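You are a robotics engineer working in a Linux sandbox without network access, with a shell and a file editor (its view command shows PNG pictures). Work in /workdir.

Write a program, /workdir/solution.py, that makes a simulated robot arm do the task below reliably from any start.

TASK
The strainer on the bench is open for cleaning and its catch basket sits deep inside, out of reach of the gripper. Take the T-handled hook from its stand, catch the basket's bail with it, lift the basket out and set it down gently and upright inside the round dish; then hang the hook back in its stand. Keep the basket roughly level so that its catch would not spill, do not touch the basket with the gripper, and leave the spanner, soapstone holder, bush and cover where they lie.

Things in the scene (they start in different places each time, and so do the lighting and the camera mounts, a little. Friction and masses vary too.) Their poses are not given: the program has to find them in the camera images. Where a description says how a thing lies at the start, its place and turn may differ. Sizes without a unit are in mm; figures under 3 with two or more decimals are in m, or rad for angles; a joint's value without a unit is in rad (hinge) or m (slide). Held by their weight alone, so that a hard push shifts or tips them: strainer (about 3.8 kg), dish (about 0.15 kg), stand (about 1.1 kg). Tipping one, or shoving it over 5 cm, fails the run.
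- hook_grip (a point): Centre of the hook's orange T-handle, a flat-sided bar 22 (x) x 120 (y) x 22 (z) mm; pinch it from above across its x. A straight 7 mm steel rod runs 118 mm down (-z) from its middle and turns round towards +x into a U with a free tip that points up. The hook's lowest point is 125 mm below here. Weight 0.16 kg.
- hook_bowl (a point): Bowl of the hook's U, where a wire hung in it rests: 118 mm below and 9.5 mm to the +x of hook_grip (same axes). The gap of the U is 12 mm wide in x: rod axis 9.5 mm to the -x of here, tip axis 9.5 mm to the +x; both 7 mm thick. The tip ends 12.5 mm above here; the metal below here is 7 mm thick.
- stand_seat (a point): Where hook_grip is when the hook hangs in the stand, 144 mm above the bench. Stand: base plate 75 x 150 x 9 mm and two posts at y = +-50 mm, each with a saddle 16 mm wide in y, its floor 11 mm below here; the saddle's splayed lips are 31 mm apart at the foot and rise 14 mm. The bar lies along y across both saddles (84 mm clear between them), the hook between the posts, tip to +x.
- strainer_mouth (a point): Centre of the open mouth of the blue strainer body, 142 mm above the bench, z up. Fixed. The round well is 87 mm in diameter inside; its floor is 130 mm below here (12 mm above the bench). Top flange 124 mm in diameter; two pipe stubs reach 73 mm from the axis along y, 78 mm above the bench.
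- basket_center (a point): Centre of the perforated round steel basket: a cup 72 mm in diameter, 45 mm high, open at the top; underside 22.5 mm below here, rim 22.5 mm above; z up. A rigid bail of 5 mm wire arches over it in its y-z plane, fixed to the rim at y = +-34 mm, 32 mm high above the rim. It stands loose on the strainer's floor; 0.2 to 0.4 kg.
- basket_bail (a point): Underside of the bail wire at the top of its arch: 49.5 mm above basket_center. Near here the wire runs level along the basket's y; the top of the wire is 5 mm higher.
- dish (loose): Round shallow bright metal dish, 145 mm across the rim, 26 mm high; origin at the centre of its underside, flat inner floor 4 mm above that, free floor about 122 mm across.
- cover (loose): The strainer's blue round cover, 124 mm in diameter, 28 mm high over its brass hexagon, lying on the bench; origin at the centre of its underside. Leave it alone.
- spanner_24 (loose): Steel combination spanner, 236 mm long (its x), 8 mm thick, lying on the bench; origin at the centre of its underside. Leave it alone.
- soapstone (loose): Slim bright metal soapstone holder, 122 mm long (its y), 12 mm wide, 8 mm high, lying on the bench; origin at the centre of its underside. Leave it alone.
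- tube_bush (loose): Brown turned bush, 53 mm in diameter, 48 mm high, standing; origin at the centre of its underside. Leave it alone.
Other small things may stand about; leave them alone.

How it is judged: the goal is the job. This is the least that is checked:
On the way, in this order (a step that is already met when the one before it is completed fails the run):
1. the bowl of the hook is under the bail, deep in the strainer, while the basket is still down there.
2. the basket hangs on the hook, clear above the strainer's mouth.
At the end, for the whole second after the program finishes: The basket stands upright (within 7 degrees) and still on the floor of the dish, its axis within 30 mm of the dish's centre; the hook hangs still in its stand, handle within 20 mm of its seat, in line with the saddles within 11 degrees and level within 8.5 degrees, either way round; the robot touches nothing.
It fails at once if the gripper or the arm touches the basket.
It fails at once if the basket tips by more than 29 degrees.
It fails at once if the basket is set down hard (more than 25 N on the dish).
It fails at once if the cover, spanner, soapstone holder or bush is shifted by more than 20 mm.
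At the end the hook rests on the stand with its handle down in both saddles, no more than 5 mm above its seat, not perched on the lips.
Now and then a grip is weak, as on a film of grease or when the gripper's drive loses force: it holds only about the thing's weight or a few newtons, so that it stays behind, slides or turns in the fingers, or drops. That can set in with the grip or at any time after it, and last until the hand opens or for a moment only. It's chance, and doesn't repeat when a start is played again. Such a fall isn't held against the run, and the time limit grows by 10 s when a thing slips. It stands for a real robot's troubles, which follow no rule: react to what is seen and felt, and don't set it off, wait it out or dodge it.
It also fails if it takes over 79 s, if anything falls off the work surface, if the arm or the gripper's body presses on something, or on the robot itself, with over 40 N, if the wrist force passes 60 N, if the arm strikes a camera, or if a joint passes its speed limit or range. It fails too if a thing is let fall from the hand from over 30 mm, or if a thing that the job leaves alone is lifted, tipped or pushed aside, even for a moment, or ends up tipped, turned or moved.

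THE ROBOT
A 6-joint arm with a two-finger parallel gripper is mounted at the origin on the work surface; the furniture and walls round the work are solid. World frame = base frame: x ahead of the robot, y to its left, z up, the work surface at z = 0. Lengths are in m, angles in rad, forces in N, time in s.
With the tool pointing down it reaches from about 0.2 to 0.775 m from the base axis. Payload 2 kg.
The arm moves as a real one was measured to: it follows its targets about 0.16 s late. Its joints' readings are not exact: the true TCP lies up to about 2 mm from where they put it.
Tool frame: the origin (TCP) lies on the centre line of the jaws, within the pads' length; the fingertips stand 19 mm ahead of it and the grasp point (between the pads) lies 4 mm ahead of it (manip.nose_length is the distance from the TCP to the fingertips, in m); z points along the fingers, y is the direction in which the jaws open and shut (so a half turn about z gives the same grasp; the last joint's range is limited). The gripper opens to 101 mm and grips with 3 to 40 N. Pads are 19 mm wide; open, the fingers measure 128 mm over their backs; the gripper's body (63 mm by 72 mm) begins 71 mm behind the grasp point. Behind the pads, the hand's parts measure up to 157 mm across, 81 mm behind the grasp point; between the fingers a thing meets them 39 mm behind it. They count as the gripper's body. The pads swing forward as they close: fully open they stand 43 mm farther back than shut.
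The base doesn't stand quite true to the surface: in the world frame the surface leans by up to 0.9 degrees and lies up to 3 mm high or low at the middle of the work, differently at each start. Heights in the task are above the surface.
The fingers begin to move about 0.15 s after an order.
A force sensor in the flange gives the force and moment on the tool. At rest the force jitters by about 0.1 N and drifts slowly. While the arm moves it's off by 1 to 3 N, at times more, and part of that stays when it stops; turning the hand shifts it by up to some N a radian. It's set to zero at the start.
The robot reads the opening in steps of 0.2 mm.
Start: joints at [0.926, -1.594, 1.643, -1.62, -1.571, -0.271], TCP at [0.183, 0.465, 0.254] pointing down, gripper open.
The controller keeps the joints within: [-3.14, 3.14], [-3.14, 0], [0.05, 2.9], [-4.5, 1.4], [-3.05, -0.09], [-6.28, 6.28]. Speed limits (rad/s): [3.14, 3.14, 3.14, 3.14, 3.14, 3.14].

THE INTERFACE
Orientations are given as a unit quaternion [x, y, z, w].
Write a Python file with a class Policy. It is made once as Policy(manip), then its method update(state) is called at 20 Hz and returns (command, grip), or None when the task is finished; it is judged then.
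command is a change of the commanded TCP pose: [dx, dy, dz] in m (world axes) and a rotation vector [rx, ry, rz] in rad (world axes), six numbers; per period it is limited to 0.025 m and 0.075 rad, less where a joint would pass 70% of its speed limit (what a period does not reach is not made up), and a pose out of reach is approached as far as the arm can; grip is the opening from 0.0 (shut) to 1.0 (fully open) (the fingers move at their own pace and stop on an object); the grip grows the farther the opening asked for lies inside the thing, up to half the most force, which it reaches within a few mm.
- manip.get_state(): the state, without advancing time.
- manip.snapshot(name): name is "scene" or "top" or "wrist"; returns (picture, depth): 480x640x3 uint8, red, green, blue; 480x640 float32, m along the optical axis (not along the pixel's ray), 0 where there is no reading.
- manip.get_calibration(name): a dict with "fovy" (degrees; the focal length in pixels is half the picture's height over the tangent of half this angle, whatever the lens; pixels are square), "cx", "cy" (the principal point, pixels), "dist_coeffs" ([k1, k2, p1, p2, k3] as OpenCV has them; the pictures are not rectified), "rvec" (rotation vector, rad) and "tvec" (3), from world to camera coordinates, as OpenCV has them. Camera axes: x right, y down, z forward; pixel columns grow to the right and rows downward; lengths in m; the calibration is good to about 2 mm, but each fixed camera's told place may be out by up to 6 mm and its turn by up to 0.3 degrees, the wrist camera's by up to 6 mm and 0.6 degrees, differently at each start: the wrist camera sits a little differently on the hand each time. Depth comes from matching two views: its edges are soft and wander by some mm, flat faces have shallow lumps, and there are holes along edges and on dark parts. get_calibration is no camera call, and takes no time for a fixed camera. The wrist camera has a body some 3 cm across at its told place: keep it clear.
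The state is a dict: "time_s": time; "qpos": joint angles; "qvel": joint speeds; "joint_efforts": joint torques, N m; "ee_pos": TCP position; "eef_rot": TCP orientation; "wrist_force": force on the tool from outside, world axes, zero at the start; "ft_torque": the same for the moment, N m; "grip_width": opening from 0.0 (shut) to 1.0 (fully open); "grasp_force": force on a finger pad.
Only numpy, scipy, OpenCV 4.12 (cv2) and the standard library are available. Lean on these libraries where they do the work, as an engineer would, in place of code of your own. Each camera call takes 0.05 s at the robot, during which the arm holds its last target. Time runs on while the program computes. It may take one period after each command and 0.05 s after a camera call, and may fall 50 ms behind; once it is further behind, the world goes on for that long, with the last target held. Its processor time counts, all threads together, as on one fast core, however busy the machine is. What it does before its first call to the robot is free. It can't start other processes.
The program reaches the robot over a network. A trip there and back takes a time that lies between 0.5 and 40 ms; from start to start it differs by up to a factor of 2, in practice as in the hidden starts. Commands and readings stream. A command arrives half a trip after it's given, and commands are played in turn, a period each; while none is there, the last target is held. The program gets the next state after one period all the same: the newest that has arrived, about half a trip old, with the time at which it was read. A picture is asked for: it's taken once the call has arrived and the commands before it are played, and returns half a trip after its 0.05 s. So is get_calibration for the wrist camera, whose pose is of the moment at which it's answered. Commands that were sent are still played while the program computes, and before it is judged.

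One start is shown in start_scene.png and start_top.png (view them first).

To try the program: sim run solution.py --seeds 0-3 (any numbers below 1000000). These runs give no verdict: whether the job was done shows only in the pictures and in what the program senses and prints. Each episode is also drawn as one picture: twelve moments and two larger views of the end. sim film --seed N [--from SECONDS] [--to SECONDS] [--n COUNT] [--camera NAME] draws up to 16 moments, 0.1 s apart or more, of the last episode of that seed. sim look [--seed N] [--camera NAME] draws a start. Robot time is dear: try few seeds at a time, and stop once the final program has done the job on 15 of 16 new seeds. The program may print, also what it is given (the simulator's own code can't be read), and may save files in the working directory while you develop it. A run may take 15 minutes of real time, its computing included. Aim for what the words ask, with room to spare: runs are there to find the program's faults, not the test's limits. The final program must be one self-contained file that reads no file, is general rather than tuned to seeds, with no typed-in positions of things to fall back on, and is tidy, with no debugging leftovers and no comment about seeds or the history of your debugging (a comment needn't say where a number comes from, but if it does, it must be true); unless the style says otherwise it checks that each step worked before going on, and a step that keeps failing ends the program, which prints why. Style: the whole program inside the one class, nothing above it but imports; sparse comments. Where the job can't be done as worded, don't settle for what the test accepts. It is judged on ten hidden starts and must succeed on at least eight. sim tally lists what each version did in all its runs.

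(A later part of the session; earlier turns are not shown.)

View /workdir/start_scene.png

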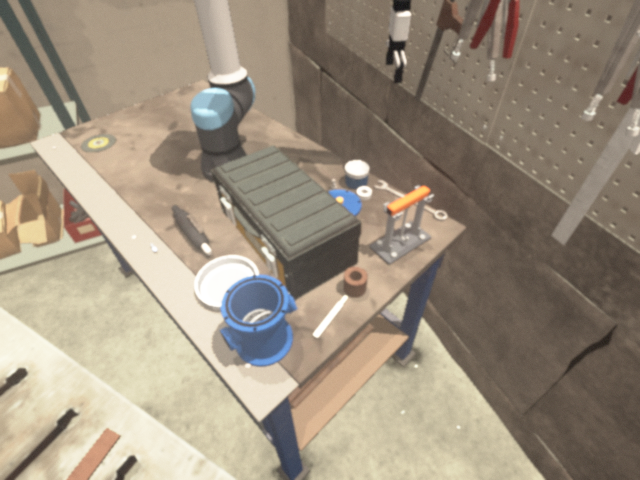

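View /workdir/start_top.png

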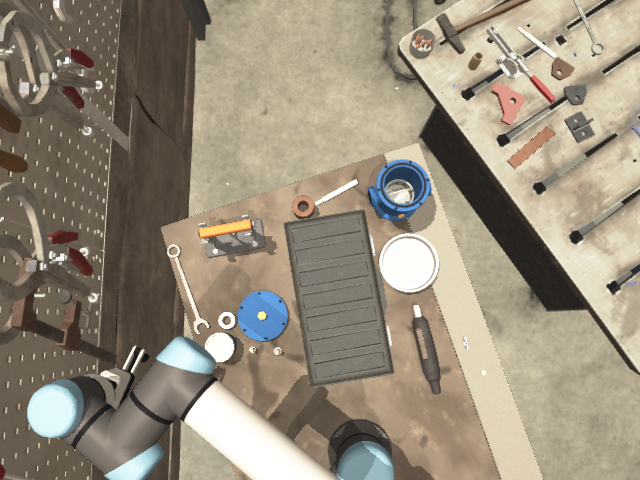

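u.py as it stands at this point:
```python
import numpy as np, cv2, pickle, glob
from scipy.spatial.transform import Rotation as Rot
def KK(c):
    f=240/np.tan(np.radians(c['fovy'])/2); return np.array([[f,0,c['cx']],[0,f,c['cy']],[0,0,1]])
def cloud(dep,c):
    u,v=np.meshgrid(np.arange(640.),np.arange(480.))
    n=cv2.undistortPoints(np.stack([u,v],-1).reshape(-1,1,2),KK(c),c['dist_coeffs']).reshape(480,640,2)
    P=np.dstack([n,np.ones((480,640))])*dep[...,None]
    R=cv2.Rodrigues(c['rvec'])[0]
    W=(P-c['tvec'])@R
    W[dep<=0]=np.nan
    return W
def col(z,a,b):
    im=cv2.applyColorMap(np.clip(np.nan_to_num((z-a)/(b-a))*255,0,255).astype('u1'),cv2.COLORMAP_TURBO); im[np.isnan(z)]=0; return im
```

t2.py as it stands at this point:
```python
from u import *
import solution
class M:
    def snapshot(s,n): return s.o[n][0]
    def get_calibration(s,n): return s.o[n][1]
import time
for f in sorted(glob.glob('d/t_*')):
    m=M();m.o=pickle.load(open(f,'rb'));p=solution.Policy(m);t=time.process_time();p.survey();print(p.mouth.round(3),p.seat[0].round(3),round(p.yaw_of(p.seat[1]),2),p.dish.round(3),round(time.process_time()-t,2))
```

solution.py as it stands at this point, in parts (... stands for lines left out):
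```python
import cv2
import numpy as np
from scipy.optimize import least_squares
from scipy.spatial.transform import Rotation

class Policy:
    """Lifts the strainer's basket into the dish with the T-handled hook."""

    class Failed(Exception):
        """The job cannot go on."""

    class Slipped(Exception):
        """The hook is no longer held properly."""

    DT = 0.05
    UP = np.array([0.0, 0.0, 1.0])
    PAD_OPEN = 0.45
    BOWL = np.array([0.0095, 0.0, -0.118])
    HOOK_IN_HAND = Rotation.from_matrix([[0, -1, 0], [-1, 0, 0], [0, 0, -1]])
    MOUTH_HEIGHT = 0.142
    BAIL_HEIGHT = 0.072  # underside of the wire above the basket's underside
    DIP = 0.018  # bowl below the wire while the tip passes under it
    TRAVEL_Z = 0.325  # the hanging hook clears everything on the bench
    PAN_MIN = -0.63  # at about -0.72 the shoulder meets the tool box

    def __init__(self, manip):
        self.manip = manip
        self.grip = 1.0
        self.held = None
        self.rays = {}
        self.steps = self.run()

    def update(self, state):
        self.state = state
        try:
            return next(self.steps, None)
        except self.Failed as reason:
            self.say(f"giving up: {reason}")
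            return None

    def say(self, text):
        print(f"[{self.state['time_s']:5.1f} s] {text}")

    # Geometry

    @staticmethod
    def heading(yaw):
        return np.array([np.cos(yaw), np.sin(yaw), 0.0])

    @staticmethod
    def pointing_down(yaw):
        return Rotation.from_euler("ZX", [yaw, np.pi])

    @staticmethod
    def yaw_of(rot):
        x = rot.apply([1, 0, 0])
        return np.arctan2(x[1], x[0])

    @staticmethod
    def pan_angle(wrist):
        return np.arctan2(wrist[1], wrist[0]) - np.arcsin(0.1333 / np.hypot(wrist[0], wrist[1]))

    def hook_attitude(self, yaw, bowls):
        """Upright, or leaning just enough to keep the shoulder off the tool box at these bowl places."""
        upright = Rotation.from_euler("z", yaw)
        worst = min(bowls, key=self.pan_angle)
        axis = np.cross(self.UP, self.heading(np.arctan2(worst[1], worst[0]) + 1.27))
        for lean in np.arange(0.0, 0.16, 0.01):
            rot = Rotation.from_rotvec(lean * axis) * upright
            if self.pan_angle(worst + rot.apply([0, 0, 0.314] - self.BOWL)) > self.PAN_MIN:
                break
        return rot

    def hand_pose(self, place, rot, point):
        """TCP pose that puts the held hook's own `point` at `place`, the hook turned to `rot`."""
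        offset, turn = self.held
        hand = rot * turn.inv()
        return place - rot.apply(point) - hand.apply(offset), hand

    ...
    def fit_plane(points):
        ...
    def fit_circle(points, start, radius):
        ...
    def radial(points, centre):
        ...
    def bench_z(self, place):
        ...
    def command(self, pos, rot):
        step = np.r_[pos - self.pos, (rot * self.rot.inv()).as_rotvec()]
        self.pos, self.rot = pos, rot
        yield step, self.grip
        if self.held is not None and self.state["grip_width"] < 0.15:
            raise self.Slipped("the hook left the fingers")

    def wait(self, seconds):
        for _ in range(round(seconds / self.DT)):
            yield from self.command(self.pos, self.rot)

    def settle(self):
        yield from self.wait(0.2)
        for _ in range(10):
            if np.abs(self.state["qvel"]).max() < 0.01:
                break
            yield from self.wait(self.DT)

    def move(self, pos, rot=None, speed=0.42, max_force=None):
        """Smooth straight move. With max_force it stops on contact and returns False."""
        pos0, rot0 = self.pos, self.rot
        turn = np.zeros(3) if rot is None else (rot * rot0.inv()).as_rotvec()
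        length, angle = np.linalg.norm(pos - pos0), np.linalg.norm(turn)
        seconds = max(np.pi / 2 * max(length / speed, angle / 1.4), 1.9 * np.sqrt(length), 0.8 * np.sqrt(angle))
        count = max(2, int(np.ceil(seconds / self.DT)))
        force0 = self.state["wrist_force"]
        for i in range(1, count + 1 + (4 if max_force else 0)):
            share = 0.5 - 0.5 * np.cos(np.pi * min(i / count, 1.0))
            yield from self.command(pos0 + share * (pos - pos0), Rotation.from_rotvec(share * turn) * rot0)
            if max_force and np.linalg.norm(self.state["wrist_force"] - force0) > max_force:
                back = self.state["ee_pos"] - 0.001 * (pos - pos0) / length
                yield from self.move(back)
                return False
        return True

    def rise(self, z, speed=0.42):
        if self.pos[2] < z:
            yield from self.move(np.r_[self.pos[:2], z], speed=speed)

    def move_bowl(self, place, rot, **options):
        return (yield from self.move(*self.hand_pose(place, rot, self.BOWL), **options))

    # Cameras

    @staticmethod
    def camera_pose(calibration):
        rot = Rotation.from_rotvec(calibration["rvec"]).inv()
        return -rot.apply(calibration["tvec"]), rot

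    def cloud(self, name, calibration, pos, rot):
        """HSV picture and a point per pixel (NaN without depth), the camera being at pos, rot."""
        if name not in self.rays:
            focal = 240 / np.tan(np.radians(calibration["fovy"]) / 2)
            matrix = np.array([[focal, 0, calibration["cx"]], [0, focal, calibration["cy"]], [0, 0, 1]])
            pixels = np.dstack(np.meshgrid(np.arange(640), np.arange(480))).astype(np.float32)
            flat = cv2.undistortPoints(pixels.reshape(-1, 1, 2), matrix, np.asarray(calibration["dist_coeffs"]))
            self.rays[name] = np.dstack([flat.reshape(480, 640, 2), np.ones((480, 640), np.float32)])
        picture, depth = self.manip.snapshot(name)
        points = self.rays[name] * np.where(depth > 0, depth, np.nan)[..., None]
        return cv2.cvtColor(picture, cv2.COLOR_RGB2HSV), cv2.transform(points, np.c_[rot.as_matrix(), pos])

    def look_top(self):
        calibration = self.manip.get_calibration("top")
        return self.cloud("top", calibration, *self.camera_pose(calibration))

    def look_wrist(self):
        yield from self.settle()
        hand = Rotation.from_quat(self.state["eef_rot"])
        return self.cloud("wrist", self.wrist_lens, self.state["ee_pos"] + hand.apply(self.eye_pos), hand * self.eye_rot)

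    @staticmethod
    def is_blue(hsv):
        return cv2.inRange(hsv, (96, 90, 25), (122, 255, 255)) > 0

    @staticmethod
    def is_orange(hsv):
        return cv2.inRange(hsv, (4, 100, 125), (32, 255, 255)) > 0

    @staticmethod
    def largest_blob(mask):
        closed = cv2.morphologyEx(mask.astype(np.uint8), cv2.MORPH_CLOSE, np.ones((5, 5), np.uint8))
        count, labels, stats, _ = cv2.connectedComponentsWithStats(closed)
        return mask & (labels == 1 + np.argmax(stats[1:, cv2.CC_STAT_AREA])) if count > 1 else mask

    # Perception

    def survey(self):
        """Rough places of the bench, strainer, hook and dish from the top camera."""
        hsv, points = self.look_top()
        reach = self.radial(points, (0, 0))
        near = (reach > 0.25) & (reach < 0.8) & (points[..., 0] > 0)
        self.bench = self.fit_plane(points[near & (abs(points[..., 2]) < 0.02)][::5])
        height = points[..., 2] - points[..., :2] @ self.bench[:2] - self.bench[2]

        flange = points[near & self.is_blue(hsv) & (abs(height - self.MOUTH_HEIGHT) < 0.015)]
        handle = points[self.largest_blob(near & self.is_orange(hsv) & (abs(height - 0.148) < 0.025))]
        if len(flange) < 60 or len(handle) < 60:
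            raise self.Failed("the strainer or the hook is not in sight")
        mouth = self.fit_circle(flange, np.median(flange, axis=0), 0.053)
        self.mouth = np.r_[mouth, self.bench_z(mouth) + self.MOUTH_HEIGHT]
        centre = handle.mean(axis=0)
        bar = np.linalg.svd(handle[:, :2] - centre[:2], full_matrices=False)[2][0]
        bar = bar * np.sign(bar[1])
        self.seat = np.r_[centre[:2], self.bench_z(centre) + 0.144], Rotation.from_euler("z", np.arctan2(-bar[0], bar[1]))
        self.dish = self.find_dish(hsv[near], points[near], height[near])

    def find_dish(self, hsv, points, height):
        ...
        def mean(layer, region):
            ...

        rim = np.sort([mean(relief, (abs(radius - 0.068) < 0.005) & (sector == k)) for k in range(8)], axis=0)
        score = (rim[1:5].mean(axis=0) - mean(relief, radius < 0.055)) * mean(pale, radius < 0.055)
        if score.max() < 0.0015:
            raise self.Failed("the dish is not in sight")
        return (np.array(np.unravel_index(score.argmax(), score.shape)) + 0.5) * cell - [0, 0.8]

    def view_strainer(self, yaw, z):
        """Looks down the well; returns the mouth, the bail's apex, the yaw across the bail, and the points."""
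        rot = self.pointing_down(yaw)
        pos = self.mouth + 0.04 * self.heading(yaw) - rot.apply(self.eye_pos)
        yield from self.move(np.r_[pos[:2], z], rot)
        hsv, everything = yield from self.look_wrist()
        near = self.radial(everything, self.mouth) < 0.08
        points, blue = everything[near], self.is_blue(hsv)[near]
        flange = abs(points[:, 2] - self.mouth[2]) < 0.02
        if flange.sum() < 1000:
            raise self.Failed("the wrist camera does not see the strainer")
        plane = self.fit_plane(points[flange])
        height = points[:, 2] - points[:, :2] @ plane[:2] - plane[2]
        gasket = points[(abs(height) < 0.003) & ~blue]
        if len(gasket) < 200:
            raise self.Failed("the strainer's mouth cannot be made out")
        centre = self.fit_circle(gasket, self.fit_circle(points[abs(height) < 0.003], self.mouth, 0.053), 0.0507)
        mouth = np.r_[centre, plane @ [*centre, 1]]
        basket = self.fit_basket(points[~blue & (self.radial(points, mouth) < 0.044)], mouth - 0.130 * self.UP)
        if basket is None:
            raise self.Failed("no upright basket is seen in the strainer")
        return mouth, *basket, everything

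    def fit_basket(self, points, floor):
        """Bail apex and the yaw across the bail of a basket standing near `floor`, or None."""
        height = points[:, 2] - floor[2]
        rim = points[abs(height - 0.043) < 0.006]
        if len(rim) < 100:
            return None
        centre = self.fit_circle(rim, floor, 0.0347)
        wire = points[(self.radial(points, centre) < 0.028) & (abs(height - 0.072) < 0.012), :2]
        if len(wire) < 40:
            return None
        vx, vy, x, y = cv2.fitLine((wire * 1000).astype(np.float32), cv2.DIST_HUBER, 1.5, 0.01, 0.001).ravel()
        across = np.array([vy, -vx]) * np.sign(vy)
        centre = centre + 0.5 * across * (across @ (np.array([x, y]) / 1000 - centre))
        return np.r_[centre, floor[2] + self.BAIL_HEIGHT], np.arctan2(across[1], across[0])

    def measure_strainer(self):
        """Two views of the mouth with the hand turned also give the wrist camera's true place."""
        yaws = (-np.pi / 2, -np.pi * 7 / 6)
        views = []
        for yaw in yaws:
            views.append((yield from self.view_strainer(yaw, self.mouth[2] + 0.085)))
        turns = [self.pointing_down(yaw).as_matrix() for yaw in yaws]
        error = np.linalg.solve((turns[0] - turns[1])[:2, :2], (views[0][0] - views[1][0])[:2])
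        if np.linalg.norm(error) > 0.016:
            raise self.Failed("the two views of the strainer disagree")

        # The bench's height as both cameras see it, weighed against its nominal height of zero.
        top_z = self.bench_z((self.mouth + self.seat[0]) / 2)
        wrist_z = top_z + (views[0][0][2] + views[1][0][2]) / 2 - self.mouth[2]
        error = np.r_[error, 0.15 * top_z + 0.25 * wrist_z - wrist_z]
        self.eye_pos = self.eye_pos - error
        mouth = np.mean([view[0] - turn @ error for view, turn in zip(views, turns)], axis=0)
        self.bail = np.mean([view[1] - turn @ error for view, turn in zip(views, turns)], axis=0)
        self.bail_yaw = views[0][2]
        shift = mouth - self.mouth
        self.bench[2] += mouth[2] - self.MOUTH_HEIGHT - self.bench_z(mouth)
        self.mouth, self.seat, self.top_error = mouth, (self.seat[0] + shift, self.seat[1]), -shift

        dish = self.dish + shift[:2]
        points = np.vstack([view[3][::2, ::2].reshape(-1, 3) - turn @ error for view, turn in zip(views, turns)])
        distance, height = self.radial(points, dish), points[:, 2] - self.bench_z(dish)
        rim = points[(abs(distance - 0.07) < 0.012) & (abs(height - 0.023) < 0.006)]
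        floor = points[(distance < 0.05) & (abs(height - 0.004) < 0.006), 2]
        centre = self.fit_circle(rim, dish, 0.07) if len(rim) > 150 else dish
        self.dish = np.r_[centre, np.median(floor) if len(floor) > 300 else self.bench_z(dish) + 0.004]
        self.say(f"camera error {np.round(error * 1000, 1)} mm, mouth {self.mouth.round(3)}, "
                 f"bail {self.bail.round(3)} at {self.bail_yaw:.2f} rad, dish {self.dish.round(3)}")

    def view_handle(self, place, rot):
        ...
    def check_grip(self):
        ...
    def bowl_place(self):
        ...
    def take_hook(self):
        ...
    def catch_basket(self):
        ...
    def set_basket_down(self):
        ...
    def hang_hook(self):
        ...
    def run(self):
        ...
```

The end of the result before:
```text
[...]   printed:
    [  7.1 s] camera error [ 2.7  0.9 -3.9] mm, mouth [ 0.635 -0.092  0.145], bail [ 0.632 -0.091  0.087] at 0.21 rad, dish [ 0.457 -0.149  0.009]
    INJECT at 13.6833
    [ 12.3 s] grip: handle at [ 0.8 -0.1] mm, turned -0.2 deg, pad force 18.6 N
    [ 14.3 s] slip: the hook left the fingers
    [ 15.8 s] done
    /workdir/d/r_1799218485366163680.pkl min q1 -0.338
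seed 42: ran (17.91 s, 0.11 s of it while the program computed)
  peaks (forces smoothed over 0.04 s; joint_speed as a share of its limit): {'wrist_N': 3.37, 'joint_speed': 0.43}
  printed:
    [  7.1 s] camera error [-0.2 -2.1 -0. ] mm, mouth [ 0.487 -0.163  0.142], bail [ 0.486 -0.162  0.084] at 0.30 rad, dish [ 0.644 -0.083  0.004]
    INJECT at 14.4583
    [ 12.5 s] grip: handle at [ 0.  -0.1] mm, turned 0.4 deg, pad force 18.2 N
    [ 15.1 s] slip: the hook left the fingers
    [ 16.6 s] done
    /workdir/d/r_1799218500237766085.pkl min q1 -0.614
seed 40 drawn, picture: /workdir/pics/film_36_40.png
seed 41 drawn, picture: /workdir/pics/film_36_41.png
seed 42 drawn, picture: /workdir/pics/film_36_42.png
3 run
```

```bash
cd /workdir; cat > ends.py <<'E'
import cv2,sys,numpy as np,glob,os
I=[]
for s in sys.argv[1:]:
    f=max(glob.glob(f'pics/film_*_{s}.png'),key=os.path.getmtime);im=cv2.imread(f)
    a=np.hstack([cv2.resize(im[450:675,900:1200],(600,450)),im[675:1125,600:1200]]);a=cv2.convertScaleAbs(a,alpha=1.4)
    I.append(cv2.putText(cv2.resize(a,(960,360)),s,(420,30),0,1,(0,255,255),2))
I+=[I[0]*0]*(len(I)%2)
cv2.imwrite('m.png',np.vstack([np.hstack(I[i:i+2]) for i in range(0,len(I),2)]))
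E
python3 ends.py 40 41 42
```

View /workdir/m.png

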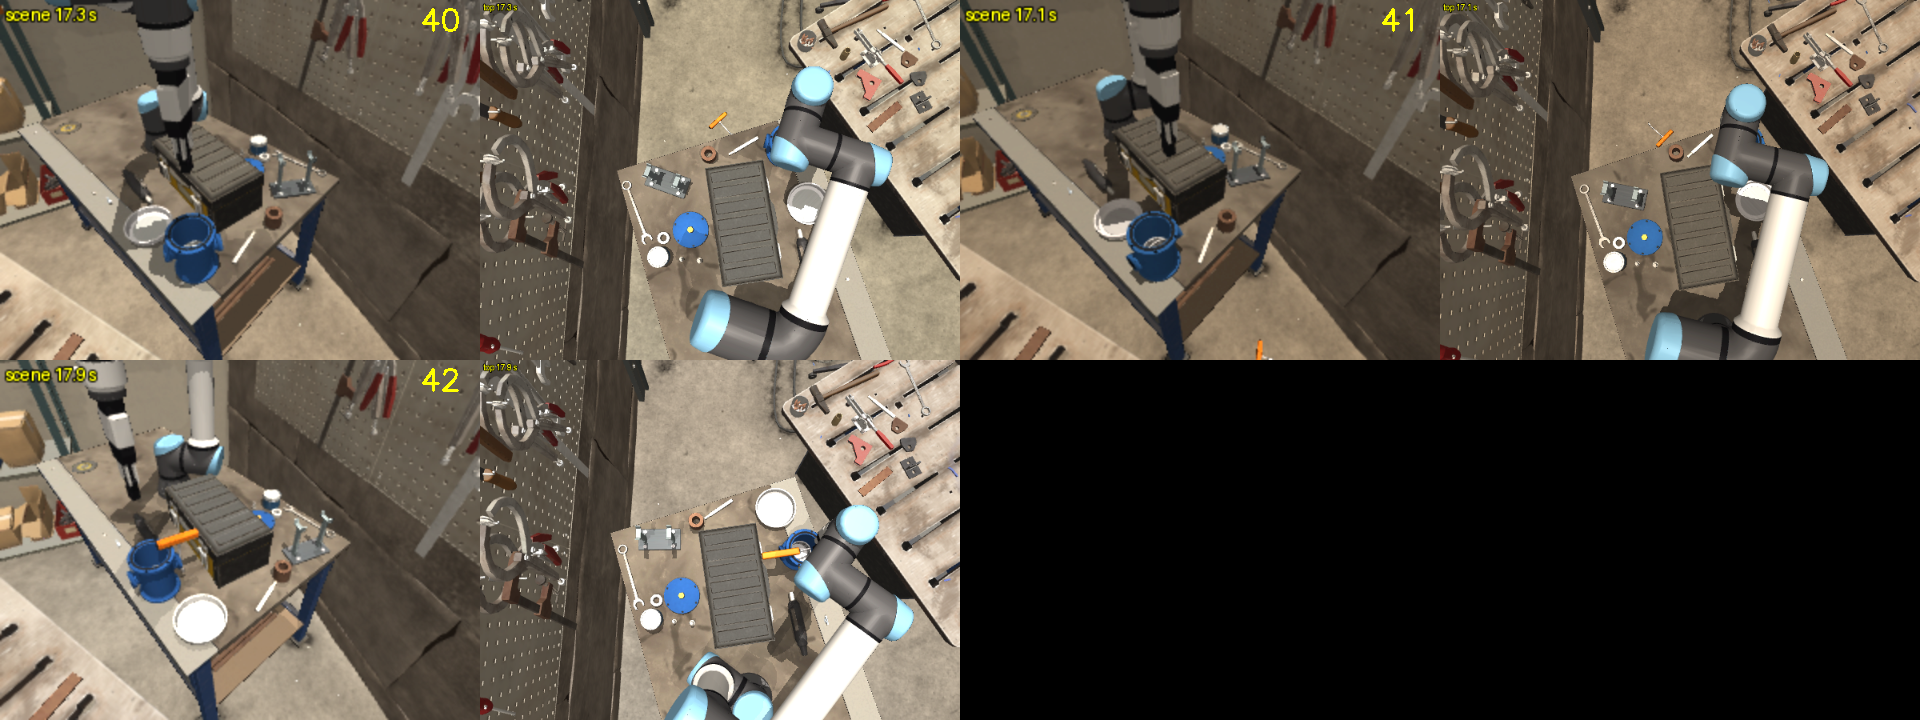

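```bash
cd /workdir; python3 - <<'E'
s=open('solution.py').read()
def between(a,b,new):
    global s
    i=s.index(a); j=s.index(b,i) if b else len(s)
    s=s[:i]+new+s[j:]
def rep(a,b):
    global s
    assert a in s,a
    s=s.replace(a,b)
between('    class Slipped','    def update','''    class Slipped(Exception):
        """The hook is out of the hand, or has to be gripped anew."""

    DT = 0.05
    UP = np.array([0.0, 0.0, 1.0])
    HANDLE = np.zeros(3)
    # Hook axes are taken with x towards the hand's -y; self.tip says whether the U turns to +x or -x.
    HOOK_IN_HAND = Rotation.from_matrix([[0, -1, 0], [-1, 0, 0], [0, 0, -1]])
    MOUTH_HEIGHT = 0.142
    BAIL_HEIGHT = 0.072  # underside of the wire above the basket's underside
    DIP = 0.018  # bowl below the wire while the tip passes under it
    TRAVEL_Z = 0.325  # the hanging hook clears everything on the bench
    WRIST = 0.314  # from the TCP back to the wrist's centre
    PAN_EASY, PAN_MIN = -0.63, -0.68  # at about -0.72 the shoulder meets the tool box
    WALL_Y = 0.49  # the tools on the wall begin just beyond
    OPEN, AJAR = 0.45, 0.32

    def __init__(self, manip):
        self.manip = manip
        self.rays = {}
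        self.grip = 1.0
        self.held = None
        self.least_width = 0.0
        self.loose = False
        self.tip = 1
        self.basket_disturbed = False
        self.delivered = False
        self.steps = self.run()

''')
between('    def hook_attitude','    def hand_pose','''    def leaned(self, rot, place, angle):
        """`rot` with its top leaned the way that turns the shoulder away from the tool box."""
        away = self.heading(np.arctan2(place[1], place[0]) + 1.27)
        return Rotation.from_rotvec(angle * np.cross(self.UP, away)) * rot

    def hook_attitude(self, yaw, bowls):
        """Upright, or leaning just enough to spare the shoulder at these places of the bowl."""
        worst = min(bowls, key=self.pan_angle)
        for angle in np.arange(0.0, 0.2, 0.01):
            rot = self.leaned(Rotation.from_euler("z", yaw), worst, angle)
            pos, hand = self.hand_pose(worst, rot, self.bowl)
            if self.pan_angle(pos - hand.apply([0, 0, self.WRIST])) > self.PAN_EASY:
                break
        return rot

    def clearance(self, pos, hand):
        """Least room round the hand and wrist at this TCP pose; negative if the arm cannot go there."""
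        axis = hand.apply(self.UP)
        wrist = pos - self.WRIST * axis
        if np.hypot(wrist[0], wrist[1]) < 0.27:
            return -1.0
        pan = self.pan_angle(wrist)
        side = self.heading(pan + np.pi / 2)
        link = np.cross(side, axis)
        knuckle = wrist + 0.1 * link / np.linalg.norm(link)
        forearm = knuckle - 0.1333 * side
        if pan < self.PAN_MIN or np.linalg.norm(forearm - 0.1625 * self.UP) > 0.8:
            return -1.0
        balls = [(wrist, 0.065), (knuckle, 0.065), (forearm, 0.065), (pos + hand.apply(self.eye_pos), 0.03)]
        balls += [(pos - back * axis, 0.045) for back in (0.09, 0.14, 0.19, 0.24)]
        return min(min(np.hypot(self.radial(self.things, c), np.maximum(c[2] - self.things[:, 2], 0)).min(),
                       self.WALL_Y - c[1]) - radius for c, radius in balls)

    @property
    def bowl(self):
        return np.array([0.0095 * self.tip, 0.0, -0.118])

    def held_pose(self):
        offset, turn = self.held
        return self.pos + self.rot.apply(offset), self.rot * turn

    def bowl_place(self):
        place, rot = self.held_pose()
        return place + rot.apply(self.bowl)

''')
between('        if self.held is not None and','    def wait','''        if self.held is not None:
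            if self.state["grip_width"] < self.least_width:
                raise self.Slipped("the hook left the fingers")
            self.loose |= self.state["grasp_force"] < 8

''')
between('    def settle','    # Cameras','''    def settle(self):
        yield from self.wait(0.2)
        for _ in range(10):
            if np.abs(self.state["qvel"]).max() < 0.01:
                break
            yield from self.wait(self.DT)
        # Steps cut short by the controller are not made up, so the tracked target may be stale.
        pos, rot = self.state["ee_pos"], Rotation.from_quat(self.state["eef_rot"])
        if np.linalg.norm(pos - self.pos) > 0.003 or (rot * self.rot.inv()).magnitude() > 0.015:
            self.pos, self.rot = pos, rot

    def move(self, pos, rot=None, speed=0.42, max_force=None, inward=False):
        """Smooth move. With max_force it stops on contact and returns False.

        With inward the path bows towards the base, away from the bench's far edge.
        """
        pos0, rot0 = self.pos, self.rot
        rot = rot0 if rot is None else rot
        spin = (self.yaw_of(rot) - self.yaw_of(rot0) + np.pi) % (2 * np.pi) - np.pi
        if abs(spin) > 0.5 and abs(self.state["qpos"][5] - spin) > 4.8:
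            spin -= 2 * np.pi * np.sign(spin)
        tilt = (Rotation.from_euler("z", -spin) * rot * rot0.inv()).as_rotvec()
        length, angle = np.linalg.norm(pos - pos0), np.hypot(spin, 1.4 * np.linalg.norm(tilt))
        middle = (pos0 + pos) / 2 * [1, 1, 0]
        bow = middle * min(0.0, 0.4 / np.linalg.norm(middle) - 1) * (inward and length > 0.3)
        path = np.hypot(length, 1.5 * np.linalg.norm(bow))
        seconds = max(np.pi / 2 * max(path / speed, angle / 1.4), 1.9 * np.sqrt(path), 0.8 * np.sqrt(angle))
        count = max(2, int(np.ceil(seconds / self.DT)))
        force0 = self.state["wrist_force"]
        for i in range(1, count + 1 + (4 if max_force else 0)):
            share = 0.5 - 0.5 * np.cos(np.pi * min(i / count, 1.0))
            turn = Rotation.from_euler("z", share * spin) * Rotation.from_rotvec(share * tilt)
            yield from self.command(pos0 + share * (pos - pos0) + 4 * share * (1 - share) * bow, turn * rot0)
            if max_force and np.linalg.norm(self.state["wrist_force"] - force0) > max_force:
                yield from self.move(self.state["ee_pos"] - 0.001 * (pos - pos0) / max(length, 1e-6))
                return False
        return True

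    def rise(self, z, **options):
        if self.pos[2] < z:
            yield from self.move(np.r_[self.pos[:2], z], **options)

    def move_hook(self, point, place, rot, **options):
        return (yield from self.move(*self.hand_pose(place, rot, point), **options))

    def close_on(self, width, held):
        """Shuts the fingers and checks that they press on something of this width."""
        self.grip = 0.0
        yield from self.wait(0.6)
        if abs(self.state["grip_width"] * 0.101 - width) > 0.004 or self.state["grasp_force"] < 10:
            raise self.Slipped("the grip did not take")
        self.held, self.least_width, self.loose = held, 0.6 * width / 0.101, False

    def let_go(self):
        """Opens a little and draws back along the fingers."""
        self.held, self.grip = None, self.AJAR
        yield from self.wait(0.5)
        yield from self.move(self.pos - self.rot.apply([0, 0, 0.05]))
        self.grip = self.OPEN

''')
between('    @staticmethod\n    def is_orange','    # Perception','''    @staticmethod
    def is_orange(hsv):
        """Reddish in shade, yellowish only where very bright."""
        return (cv2.inRange(hsv, (4, 100, 125), (16, 255, 255)) | cv2.inRange(hsv, (4, 100, 205), (32, 255, 255))) > 0

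    def handle_points(self, hsv, points, region):
        """Points of the largest orange patch that has the handle's size, or None."""
        mask = self.is_orange(hsv) & region
        closed = cv2.morphologyEx(mask.astype(np.uint8), cv2.MORPH_CLOSE, np.ones((5, 5), np.uint8))
        _, labels, stats, _ = cv2.connectedComponentsWithStats(closed)
        for label in 1 + np.argsort(-stats[1:, cv2.CC_STAT_AREA])[:5]:
            patch = points[mask & (labels == label)]
            if len(patch) > 100:
                spread = np.sqrt(np.abs(np.linalg.eigvalsh(np.cov(patch.T))))
                if 0.026 < spread[2] < 0.043 and spread[1] < 0.016:
                    return patch
        return None

    def rough_pose(self, handle):
        centre = handle.mean(axis=0)
        bar = np.linalg.eigh(np.cov(handle[:, :2].T))[1][:, 1]
        bar = bar * np.copysign(1, bar[1])
        return centre - 0.008 * self.UP, Rotation.from_euler("z", np.arctan2(-bar[0], bar[1]))

''')
between('        handle = points[self.largest_blob(near & self.is_orange(hsv) & (abs(h','        self.dish = self.find_dish','''        handle = self.handle_points(hsv, points, near & (abs(height - 0.148) < 0.025))
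        if len(flange) < 60 or handle is None:
            raise self.Failed("the strainer or the hook is not in sight")
        mouth = self.fit_circle(flange, np.median(flange, axis=0), 0.053)
        self.mouth = np.r_[mouth, self.bench_z(mouth) + self.MOUTH_HEIGHT]
        self.hook = self.rough_pose(handle)
        self.things = points[(reach > 0.15) & (reach < 1.0) & (height > -0.01) & (height < 0.2)][::5]
''')
between('    def view_strainer','        hsv, everything','''    def look_down_at(self, place, yaw, z):
        """Puts the wrist camera nearly over `place`, where a held hook does not hide it."""
        rot = self.pointing_down(yaw)
        pos = place + 0.04 * self.heading(yaw) - rot.apply(self.eye_pos)
        yield from self.move(np.r_[pos[:2], z], rot, inward=self.held is not None)
        return (yield from self.look_wrist())

    def view_strainer(self, yaw, z):
        """Returns the mouth's centre, the basket in the well (as fit_basket does) and all points seen."""
''')
rep("hsv, everything = yield from self.look_wrist()","hsv, everything = yield from self.look_down_at(self.mouth, yaw, z)")
between('        if basket is None:\n            raise self.Failed("no upright','    def fit_basket','''        return mouth, basket, everything

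''')
between('        views = []','        rim = points[(abs(distance','''        turns = [self.pointing_down(yaw).as_matrix() for yaw in yaws]
        views = []
        for yaw in yaws:
            views.append((yield from self.view_strainer(yaw, self.mouth[2] + 0.085)))
        mouths, baskets, clouds = zip(*views)
        error = np.linalg.solve((turns[0] - turns[1])[:2, :2], (mouths[0] - mouths[1])[:2])
        if np.linalg.norm(error) > 0.016:
            raise self.Failed("the two views of the strainer disagree")

        # The bench's height as both cameras see it, weighed against its nominal height of zero.
        top_z = self.bench_z((self.mouth + self.hook[0]) / 2)
        wrist_z = top_z + (mouths[0][2] + mouths[1][2]) / 2 - self.mouth[2]
        error = np.r_[error, 0.15 * top_z + 0.25 * wrist_z - wrist_z]
        self.eye_pos = self.eye_pos - error
        found = [(basket[0] - turn @ error, basket[1]) for basket, turn in zip(baskets, turns) if basket]
        if not found:
            raise self.Failed("no upright basket is seen in the strainer")
        self.bail, self.bail_yaw = np.mean([apex for apex, _ in found], axis=0), found[0][1]
        mouth = np.mean([seen - turn @ error for seen, turn in zip(mouths, turns)], axis=0)
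        shift, self.mouth = mouth - self.mouth, mouth
        self.bench[2] += mouth[2] - self.MOUTH_HEIGHT - self.bench_z(mouth)
        self.hook = self.hook[0] + shift, self.hook[1]
        self.things = self.things + shift

        dish = self.dish + shift[:2]
        points = np.vstack([cloud[::2, ::2].reshape(-1, 3) - turn @ error for cloud, turn in zip(clouds, turns)])
        distance, height = self.radial(points, dish), points[:, 2] - self.bench_z(dish)
''')
between('        self.say(f"camera error',None,'''        self.say(f"bail at {self.bail.round(3)}, yaw {self.bail_yaw:.2f}; dish at {self.dish.round(3)}")

    def basket_in_dish(self, points):
        basket = self.fit_basket(points[self.radial(points, self.dish) < 0.065], self.dish)
        return basket is not None and self.radial(basket[0], self.dish) < 0.028

    def find_basket(self):
        """Looks for the basket anew, in the strainer and then in the dish."""
        _, basket, _ = yield from self.view_strainer(-np.pi / 2, self.TRAVEL_Z)
        if basket:
            self.bail, self.bail_yaw = basket
            return
        _, points = yield from self.look_down_at(self.dish, -np.pi / 2, self.TRAVEL_Z)
        self.delivered = self.basket_in_dish(points)
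        if not self.delivered:
            yield from self.hang_hook()
            raise self.Failed("the basket stands neither in the strainer nor in the dish")

    def find_hook(self):
        """Rough pose of a hook that is out of the hand: below the hand, or else from the top camera."""
        yield from self.rise(self.pos[2] + 0.04 if self.pos[2] > 0.2 else 0.24)
        for source in ("wrist", "top", "top, arm aside"):
            if source == "top, arm aside":
                yield from self.rise(self.TRAVEL_Z)
                yield from self.move(np.r_[self.aside[:2], self.TRAVEL_Z], self.pointing_down(-np.pi / 2))
                yield from self.settle()
            hsv, points = (yield from self.look_wrist()) if source == "wrist" else self.look_top()
            on_bench = (self.radial(points, (0, 0)) < 0.8) & (abs(points[..., 2] - 0.12) < 0.14)
            handle = self.handle_points(hsv, points, on_bench)
            if handle is not None:
                return self.rough_pose(handle)
        raise self.Failed("the hook is nowhere on the bench")

    def view_hook(self):
        """Looks at the hook from above; returns its pose and whether it lies on its side."""
        place, rot = self.hook
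        hand = Rotation.from_euler("z", self.yaw_of(rot)) * self.HOOK_IN_HAND.inv()
        pos = np.r_[place[:2], max(place[2] + 0.075, 0.215)]
        while self.pan_angle(pos) < self.PAN_EASY:
            pos[:2] += 0.004
        pos[1] = min(pos[1], self.WALL_Y - 0.09)
        yield from self.rise(pos[2] - 0.02)
        yield from self.move(pos, hand)
        hsv, points = yield from self.look_wrist()
        near = np.linalg.norm(points - place, axis=2) < 0.13
        face = handle = self.handle_points(hsv, points, near)
        if handle is None:
            raise self.Slipped("the handle is not where it was expected")
        for band in (0.006, 0.004, 0.003, 0.002, 0.0015):
            centre = face.mean(axis=0)
            axes = np.linalg.eigh(np.cov(face.T))[1].T
            face = handle[abs((handle - centre) @ axes[0]) < band]
        z = axes[0] * np.sign(axes[0][2])
        y = axes[2] * np.sign(axes[2] @ rot.apply([0, 1, 0]))
        x = np.cross(y, z)
        frame = np.array([x, y, z])
        low, high = np.percentile((face - centre) @ frame.T, [1, 99], axis=0)
        place = centre + (low + high) / 2 @ frame - 0.011 * z

        # A rod that runs out sideways, with nothing beside it, means that the face on top is a flank.
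        local = (points[near] - place) @ frame.T
        for sign in (1, -1):
            run = local[(abs(sign * local[:, 0] - 0.05) < 0.03) & (abs(local[:, 2] - 0.002) < 0.007)]
            rod = run[abs(run[:, 1]) < 0.007]
            beside = (abs(abs(run[:, 1]) - 0.016) < 0.007).sum()
            if len(np.unique(np.floor(rod[:, 0] / 0.005))) >= 10 and len(rod) > 2 * beside:
                down = (np.median(rod, axis=0) - [0, 0, 0.002]) * [1, 0, 1] @ frame
                down /= np.linalg.norm(down)
                rot = Rotation.from_matrix(np.array([np.cross(down, y), y, -down]).T)
                return place + np.median(rod[:, 1]) * y, rot, True
        return place, Rotation.from_matrix(frame.T), False

    def check_grip(self):
        """Measures how the handle sits between the pads and notes any slide; returns the points seen."""
        hsv, points = yield from self.look_wrist()
        hand = Rotation.from_quat(self.state["eef_rot"])
        local = (points[self.is_orange(hsv)] - self.state["ee_pos"]) @ hand.as_matrix()
        top = local[(abs(local[:, 1]) < 0.006) & (np.linalg.norm(local, axis=1) < 0.09)][:, [0, 2]]
        if len(top) < 500:
            raise self.Slipped("the handle is not between the pads")
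        vx, vz, x, z = cv2.fitLine((top * 1000).astype(np.float32), cv2.DIST_HUBER, 1.0, 0.01, 0.001).ravel()
        along, middle = np.array([vx, vz]) * np.sign(vx), np.array([x, z]) / 1000
        end = np.percentile((top - middle) @ along, 99.5)
        centre = middle + (end - 0.0572) * along + 0.011 * np.array([-along[1], along[0]])
        offset = np.array([centre[0], 0.0, centre[1]])
        turn = Rotation.from_euler("y", -np.arctan2(along[1], along[0])) * self.HOOK_IN_HAND
        slide, twist = offset - self.held[0], (turn * self.held[1].inv()).magnitude()
        if abs(slide[0]) > 0.005 or abs(slide[2]) > 0.003 or twist > 0.06:
            self.loose = True
            self.say(f"the hook moved {np.linalg.norm(slide) * 1000:.0f} mm, {np.degrees(twist):.0f} deg in the fingers")
        self.held = offset, turn
        return points

    def basket_hangs(self, points):
        bowl = self.bowl_place()
        return ((self.radial(points, bowl) < 0.042) & (abs(points[..., 2] - bowl[2] + 0.045) < 0.03)).sum() > 800

    # The job

    def is_seated(self, place, rot):
        seat, upright = self.seat
        offset = upright.inv().apply(place - seat)
        bar = upright.inv().apply(rot.apply([0, 1, 0]))
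        return np.all(abs(offset) < [0.01, 0.012, 0.0035]) and abs(bar[0]) < 0.14 and abs(bar[2]) < 0.06

    def grasp_handle(self, place, rot, depth):
        """Pinches the handle `depth` ahead of the TCP, square to it as far as the arm has room."""
        square = rot * self.HOOK_IN_HAND.inv()
        pitch = np.arctan2(*square.as_matrix()[2, [0, 2]] * [1, -1])
        options = [self.leaned(square * Rotation.from_euler("y", share * pitch), place, lean)
                   for lean in (0.0, 0.04, 0.08) for share in (0.0, 0.5, 1.0)]
        hand = next((h for h in options if self.clearance(place - h.apply([0, 0, depth]), h) > 0), None)
        if hand is None:
            raise self.Failed("there is no room to grip the hook where it is")
        pos = place - hand.apply([0, 0, depth])
        above = pos - hand.apply([0, 0, 0.05])
        if self.radial(above, self.pos) > 0.008 or (hand * self.rot.inv()).magnitude() > 0.1:
            yield from self.move(above, hand)
        yield from self.move(pos, hand, speed=0.1, max_force=10)
        yield from self.close_on(0.0215, (self.rot.inv().apply(place - self.pos) * [1, 0, 1], hand.inv() * rot))

    def take_from_stand(self, place, rot):
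        yield from self.grasp_handle(place, Rotation.from_euler("z", self.yaw_of(rot)), 0.0)
        yield from self.move(self.pos + 0.025 * self.UP, speed=0.1)
        points = yield from self.check_grip()
        if self.loose:
            yield from self.seat_hook()
            return False
        # The camera sees the tip past one side of the handle; on the other side the handle hides it.
        place, rot = self.held_pose()
        tip = np.linalg.norm(points - place - rot.apply([0.018, 0, -0.111]), axis=2) < 0.01
        self.tip = 1 if tip.sum() > 20 else -1
        yield from self.rise(self.TRAVEL_Z)
        return True

    def stand_hook_up(self, place, rot):
        """Takes a lying hook by its rod, the hand at a slant, and hangs it in the stand."""
        down = rot.apply([0, 0, -1])
        up = rot.apply([1, 0, 0]) * np.sign(rot.apply([1, 0, 0])[2])
        seat, upright = self.seat
        plans = []
        for slant, along in ((0.8, 0.055), (0.65, 0.05), (0.5, 0.045), (0.95, 0.07)):
            z, x = np.sin(slant) * down - np.cos(slant) * up, np.cos(slant) * down + np.sin(slant) * up
            hand = Rotation.from_matrix(np.array([x, np.cross(z, x), z]).T)
            pos = place + along * down - 0.0095 * x * np.tan(slant) * 0 - (0.019 - (0.009 - 0.0095 * np.sin(slant)) / np.cos(slant)) * z
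            for way in (0, np.pi):
                hung = upright * Rotation.from_euler("z", way)
                room = min(self.clearance(pos, hand),
                           self.clearance(seat + (hung * rot.inv()).apply(pos - place), hung * rot.inv() * hand))
                plans.append((min(room, 0.008), -len(plans), pos, hand, hung))
        room, _, pos, hand, hung = max(plans, key=lambda plan: plan[:2])
        if room < 0:
            raise self.Failed("there is no room to pick the hook up where it lies")

        self.grip = self.AJAR
        above = pos - hand.apply([0, 0, 0.035])
        yield from self.move(np.r_[above[:2], max(self.pos[2], 0.24)], self.pointing_down(self.yaw_of(hand)))
        yield from self.move(self.pos, hand)
        yield from self.move(above, speed=0.25)
        if not (yield from self.move(pos, speed=0.04, max_force=6)):
            yield from self.move(self.pos + 0.002 * self.UP)
        yield from self.close_on(0.0065, (hand.inv().apply(place - self.pos) * [1, 0, 1], hand.inv() * rot))
        yield from self.move(self.pos + 0.03 * self.UP, speed=0.1)
        yield from self.rise(0.28, speed=0.25)
        pos, hand = self.hand_pose(seat, hung, self.HANDLE)
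        level = self.pointing_down(self.yaw_of(hand))
        yield from self.move(self.pos, self.pointing_down(self.yaw_of(self.rot)))
        yield from self.move(np.r_[pos[:2], 0.28], level)
        yield from self.move(np.r_[pos[:2], 0.24], hand)
        yield from self.move(pos + 0.025 * self.UP, speed=0.2)
        yield from self.move(pos - 0.003 * self.UP, speed=0.03, max_force=4)
        yield from self.let_go()
        yield from self.move(self.pos - self.rot.apply([0, 0, 0.03]))
        yield from self.rise(0.23)
        self.hook = self.seat

    def reach_under_bail(self):
        across = self.tip * self.heading(self.bail_yaw)
        # The U goes down midway between the wire and the well's wall.
        room = 0.0435 + across @ (self.bail - self.mouth)
        beside = self.bail - (room + 0.0025) / 2 * across
        rot = self.hook_attitude(self.bail_yaw, [beside, self.dish - 0.023 * across])
        yield from self.move_hook(self.bowl, np.r_[beside[:2], self.TRAVEL_Z + self.bowl[2]], rot, inward=True)
        yield from self.move_hook(self.bowl, np.r_[beside[:2], self.mouth[2] + 0.02], rot)
        yield from self.check_grip()
        rot = self.hook_attitude(self.bail_yaw, [beside, self.dish - 0.023 * across])
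        yield from self.move_hook(self.bowl, np.r_[beside[:2], self.mouth[2] + 0.015], rot)
        self.basket_disturbed = True
        if not (yield from self.move_hook(self.bowl, beside - self.DIP * self.UP, rot, speed=0.09, max_force=7)):
            self.say("the hook is blocked in the well")
            return False
        under = self.bail - self.DIP * self.UP + 0.001 * across
        yield from self.move_hook(self.bowl, under, rot, speed=0.05, max_force=7)
        return True

    def regrip_if_loose(self):
        """Rests a slipping hook across the strainer's mouth, so that it is gripped anew."""
        if self.loose:
            rot = self.held_pose()[1]
            yield from self.move_hook(self.bowl, np.r_[self.mouth[:2], self.bail[2] + 0.01], rot, speed=0.12, max_force=12)
            yield from self.move_hook(self.bowl, np.r_[self.mouth[:2], self.bail[2] - 0.006], rot, speed=0.03)
            yield from self.move_hook(self.bowl, self.mouth - 0.106 * self.UP, rot, speed=0.05, max_force=6)
            raise self.Slipped("the grip is loose")

    def lift_basket(self):
        """Lifts from under the bail to above the mouth; says whether the basket came along."""
        rot = self.held_pose()[1]
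        yield from self.regrip_if_loose()
        yield from self.move_hook(self.bowl, np.r_[self.bowl_place()[:2], self.bail[2] + 0.008], rot, speed=0.04)
        yield from self.move_hook(self.bowl, np.r_[self.mouth[:2], self.bail[2] + 0.02], rot, speed=0.04)
        yield from self.check_grip()
        yield from self.regrip_if_loose()
        clear = self.mouth + (self.BAIL_HEIGHT + 0.025) * self.UP
        if not (yield from self.move_hook(self.bowl, clear, rot, speed=0.14, max_force=12)):
            self.say("the basket jams in the well")
            self.loose = True
            yield from self.regrip_if_loose()
        if not self.basket_hangs((yield from self.check_grip())):
            self.say("the hook missed the bail")
            return False
        yield from self.regrip_if_loose()
        self.say("the basket hangs on the hook")
        return True

    def set_basket_down(self):
        yaw = self.yaw_of(self.held_pose()[1])
        landed = self.dish + self.BAIL_HEIGHT * self.UP
        aside = landed - 0.023 * self.tip * self.heading(yaw)
        rot = self.hook_attitude(yaw, [aside, self.bowl_place()])
        yield from self.move_hook(self.bowl, np.r_[landed[:2], self.bowl_place()[2]], rot, speed=0.17)
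        yield from self.move_hook(self.bowl, landed + 0.022 * self.UP, rot, speed=0.17)
        yield from self.check_grip()
        yield from self.move_hook(self.bowl, landed + 0.009 * self.UP, rot, speed=0.06)
        yield from self.move_hook(self.bowl, landed - 0.007 * self.UP, rot, speed=0.02)
        yield from self.move_hook(self.bowl, landed - self.DIP * self.UP, rot, speed=0.04, max_force=8)
        yield from self.move_hook(self.bowl, aside - self.DIP * self.UP, rot, speed=0.05, max_force=8)
        yield from self.move_hook(self.bowl, aside + 0.025 * self.UP, rot, speed=0.08)
        yield from self.rise(self.TRAVEL_Z, speed=0.25)
        points = yield from self.check_grip()
        if self.basket_hangs(points):
            self.say("the basket is still on the hook")
            return False
        self.delivered = self.basket_in_dish(points)
        if self.delivered:
            self.say("the basket stands in the dish")
        return True

    def seat_hook(self):
        place, rot = self.seat
        yield from self.move_hook(self.HANDLE, place + 0.02 * self.UP, rot, speed=0.1)
        yield from self.move_hook(self.HANDLE, place, rot, speed=0.04, max_force=8)
        yield from self.let_go()
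        self.hook = self.seat

    def hang_hook(self):
        place, rot = self.seat
        yield from self.move_hook(self.HANDLE, np.r_[place[:2], self.TRAVEL_Z], rot, inward=True)
        yield from self.move_hook(self.HANDLE, place + 0.035 * self.UP, rot, speed=0.25, max_force=12)
        yield from self.check_grip()
        yield from self.seat_hook()

    def retake_hook(self, place, rot):
        """Picks up a roughly upright hook outside its stand; says whether the basket hangs on it."""
        bowl = place + rot.apply(self.bowl)
        in_basket = self.radial(bowl, self.mouth) < 0.035 and bowl[2] < self.bail[2] - 0.01
        yield from self.grasp_handle(place, rot, 0.01)
        if in_basket and not self.delivered:
            yield from self.move(self.pos + 0.008 * self.UP, speed=0.05)
            yield from self.check_grip()
            self.loose = False
            under = np.r_[self.mouth[:2], self.bail[2] - self.DIP]
            rot = self.hook_attitude(self.yaw_of(rot), [under])
            yield from self.move_hook(self.bowl, under, rot, speed=0.05, max_force=7)
            return (yield from self.lift_basket())
        yield from self.move(self.pos + 0.03 * rot.apply(self.UP), speed=0.08)
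        yield from self.rise(self.TRAVEL_Z + 0.03, speed=0.15, max_force=15)
        return self.basket_hangs((yield from self.check_grip()))

    def advance(self):
        """Takes the job on from wherever the hook is; True once all is seen to be done."""
        place, rot, lying = yield from self.view_hook()
        if self.seat is None:
            self.seat = place, Rotation.from_euler("z", self.yaw_of(rot))
        if lying:
            self.say("the hook lies on its side")
            yield from self.stand_hook_up(place, rot)
            return False
        if not self.is_seated(place, rot):
            self.say("the hook is out of its seat")
            hangs = yield from self.retake_hook(place, rot)
        elif self.delivered:
            return True
        elif not (yield from self.take_from_stand(place, rot)):
            return False
        else:
            hangs = yield from self.catch_basket()
        for _ in range(2):
            hangs = hangs and not (yield from self.set_basket_down())
        if hangs:
            raise self.Failed("the basket does not come off the hook")
        yield from self.hang_hook()
        return False

    def catch_basket(self):
        for _ in range(3):
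            if self.basket_disturbed:
                yield from self.find_basket()
            if self.delivered:
                return False
            if (yield from self.reach_under_bail()) and (yield from self.lift_basket()):
                return True
            yield from self.rise(self.TRAVEL_Z, speed=0.15)
        yield from self.hang_hook()
        raise self.Failed("the hook does not catch the bail")

    def run(self):
        self.pos, self.rot = self.state["ee_pos"], Rotation.from_quat(self.state["eef_rot"])
        self.wrist_lens = self.manip.get_calibration("wrist")
        eye_pos, eye_rot = self.camera_pose(self.wrist_lens)
        self.eye_pos, self.eye_rot = self.rot.inv().apply(eye_pos - self.pos), self.rot.inv() * eye_rot
        self.survey()
        # Draw in from the wall before the wrist camera swings round.
        self.aside = self.pos * [0.8, 0.8, 1.0]
        yield from self.move(self.aside)
        yield from self.measure_strainer()
        self.grip, self.seat = self.OPEN, None
        for _ in range(8):
            try:
                if (yield from self.advance()):
                    self.say("done: the basket is in the dish and the hook is seated in its stand")
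                    return
            except self.Slipped as reason:
                self.say(str(reason))
                yield from self.let_go()
                self.hook = yield from self.find_hook()
        raise self.Failed("the hook keeps slipping or will not seat")
''')
rep("self.seat[0]) / 2","self.hook[0]) / 2") if "self.seat[0]) / 2" in s else None
rep("""            pos = place + along * down - 0.0095 * x * np.tan(slant) * 0 - (0.019 - (0.009 - 0.0095 * np.sin(slant)) / np.cos(slant)) * z
""","""            # The pads' lowest corner reaches 9 mm below the rod's axis.
            pos = place + along * down - (0.019 - (0.009 - 0.0095 * np.sin(slant)) / np.cos(slant)) * z
""")
open('solution.py','w').write(s)
E
python3 - <<'E'
import sys; sys.path.insert(0,'/workdir')
from u import *
import solution
P=solution.Policy
# check pitch sign: share=1 must give a vertical tool
for a in (.4,-.4):
    sq=Rot.from_euler('z',.3)*Rot.from_euler('x',a)*P.HOOK_IN_HAND.inv()
    pitch=np.arctan2(*sq.as_matrix()[2,[0,2]]*[1,-1]); print((sq*Rot.from_euler('y',pitch)).apply([0,0,1]).round(3))
# tool box label colours
for f in sorted(glob.glob('/workdir/d/r_*'))[:11]:
    o=pickle.load(open(f,'rb'));im=o['shots'][1][1][0];h=cv2.cvtColor(im,cv2.COLOR_RGB2HSV);m=(h[...,0]>12)&(h[...,0]<32)&(h[...,1]>150)&(h[...,2]>70)
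    hh=cv2.cvtColor(o['shots'][3][1][0],cv2.COLOR_RGB2HSV);k=cv2.inRange(hh,(4,130,110),(32,255,255))>0
    print(m.sum(),np.percentile(h[m],[5,50,95],axis=0).T.ravel() if m.any() else 0, (P.is_orange(hh)&k).sum()/k.sum(), np.percentile(hh[k][:,2],[5,20]))
E
cd /workdir; python3 - <<'E'
s=open('t2.py').read().replace('p.seat','p.hook');open('t2.py','w').write(s)
E
python3 t2.py
```

```text
[-0.212  0.685 -0.697]
[ 0.212 -0.685 -0.697]
8324 [ 18.    19.    20.   163.   192.   216.85  95.   112.   117.  ] 0.9739721294483473 [177. 216.]
8270 [ 19.  20.  21. 162. 187. 211.  97. 110. 114.] 0.9811344969199178 [166. 205.]
3666 [ 18.  18.  19. 157. 172. 183. 145. 154. 158.] 0.9889427258044478 [176. 211.]
3212 [ 19.    20.    21.   163.55 191.   210.   108.   125.   129.  ] 0.9227467811158798 [147. 200.]
8314 [ 20.  21.  21. 164. 195. 208. 135. 160. 164.] 0.9827281896116995 [176. 242.]
3525 [ 19.  21.  22. 163. 189. 217.  91. 103. 107.] 0.9881805607946686 [161. 221.]
3196 [ 19.  20.  21. 165. 196. 210. 136. 159. 164.] 0.9893617021276596 [179. 235.]
7992 [ 18.  19.  20. 163. 188. 212.  95. 110. 114.] 0.979612511080157 [145. 180.]
8320 [ 18.  19.  20. 165. 194. 217.  96. 115. 118.] 0.9904405115618137 [191. 229.]
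8360 [ 18.  19.  21. 164. 192. 219.  90. 106. 110.] 0.9818543375590355 [197.25 244.  ]
9168 [ 19.  20.  21. 163. 189. 216.  94. 106. 110.] 0.9877844927349878 [173. 227.]
[ 0.474 -0.138  0.141] [0.488 0.316 0.144] -0.29 [ 0.668 -0.106] 0.69
[ 0.483 -0.133  0.14 ] [0.428 0.325 0.137] 0.37 [ 0.656 -0.1  ] 0.76
[ 0.444 -0.135  0.137] [0.503 0.278 0.133] 0.15 [ 0.626 -0.103] 0.77
[ 0.633 -0.097  0.148] [0.508 0.302 0.148] 0.0 [ 0.479 -0.168] 0.72
[ 0.63  -0.074  0.146] [0.495 0.328 0.141] -0.19 [ 0.484 -0.112] 0.74
[ 0.471 -0.143  0.141] [0.484 0.317 0.144] -0.09 [ 0.64 -0.1 ] 0.71
[ 0.442 -0.151  0.139] [0.506 0.324 0.143] 0.04 [ 0.614 -0.097] 0.7
[ 0.433 -0.176  0.15 ] [0.534 0.33  0.143] 0.29 [ 0.598 -0.115] 0.77
[ 0.473 -0.137  0.138] [0.485 0.311 0.138] -0.27 [ 0.65  -0.085] 0.74
[ 0.622 -0.087  0.132] [0.506 0.3   0.134] -0.08 [ 0.464 -0.172] 0.72
[ 0.602 -0.113  0.153] [0.486 0.317 0.146] 0.25 [ 0.448 -0.154] 0.77
[ 0.473 -0.136  0.156] [0.513 0.34  0.153] -0.22 [ 0.638 -0.091] 0.58
[ 0.467 -0.143  0.149] [0.529 0.312 0.144] 0.03 [ 0.644 -0.094] 0.62
[ 0.627 -0.108  0.144] [0.5   0.327 0.142] -0.08 [ 0.446 -0.174] 0.6
[ 0.475 -0.139  0.141] [0.49  0.316 0.145] 0.14 [ 0.644 -0.088] 0.62
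[ 0.472 -0.142  0.135] [0.547 0.299 0.132] 0.13 [ 0.662 -0.073] 0.51
```

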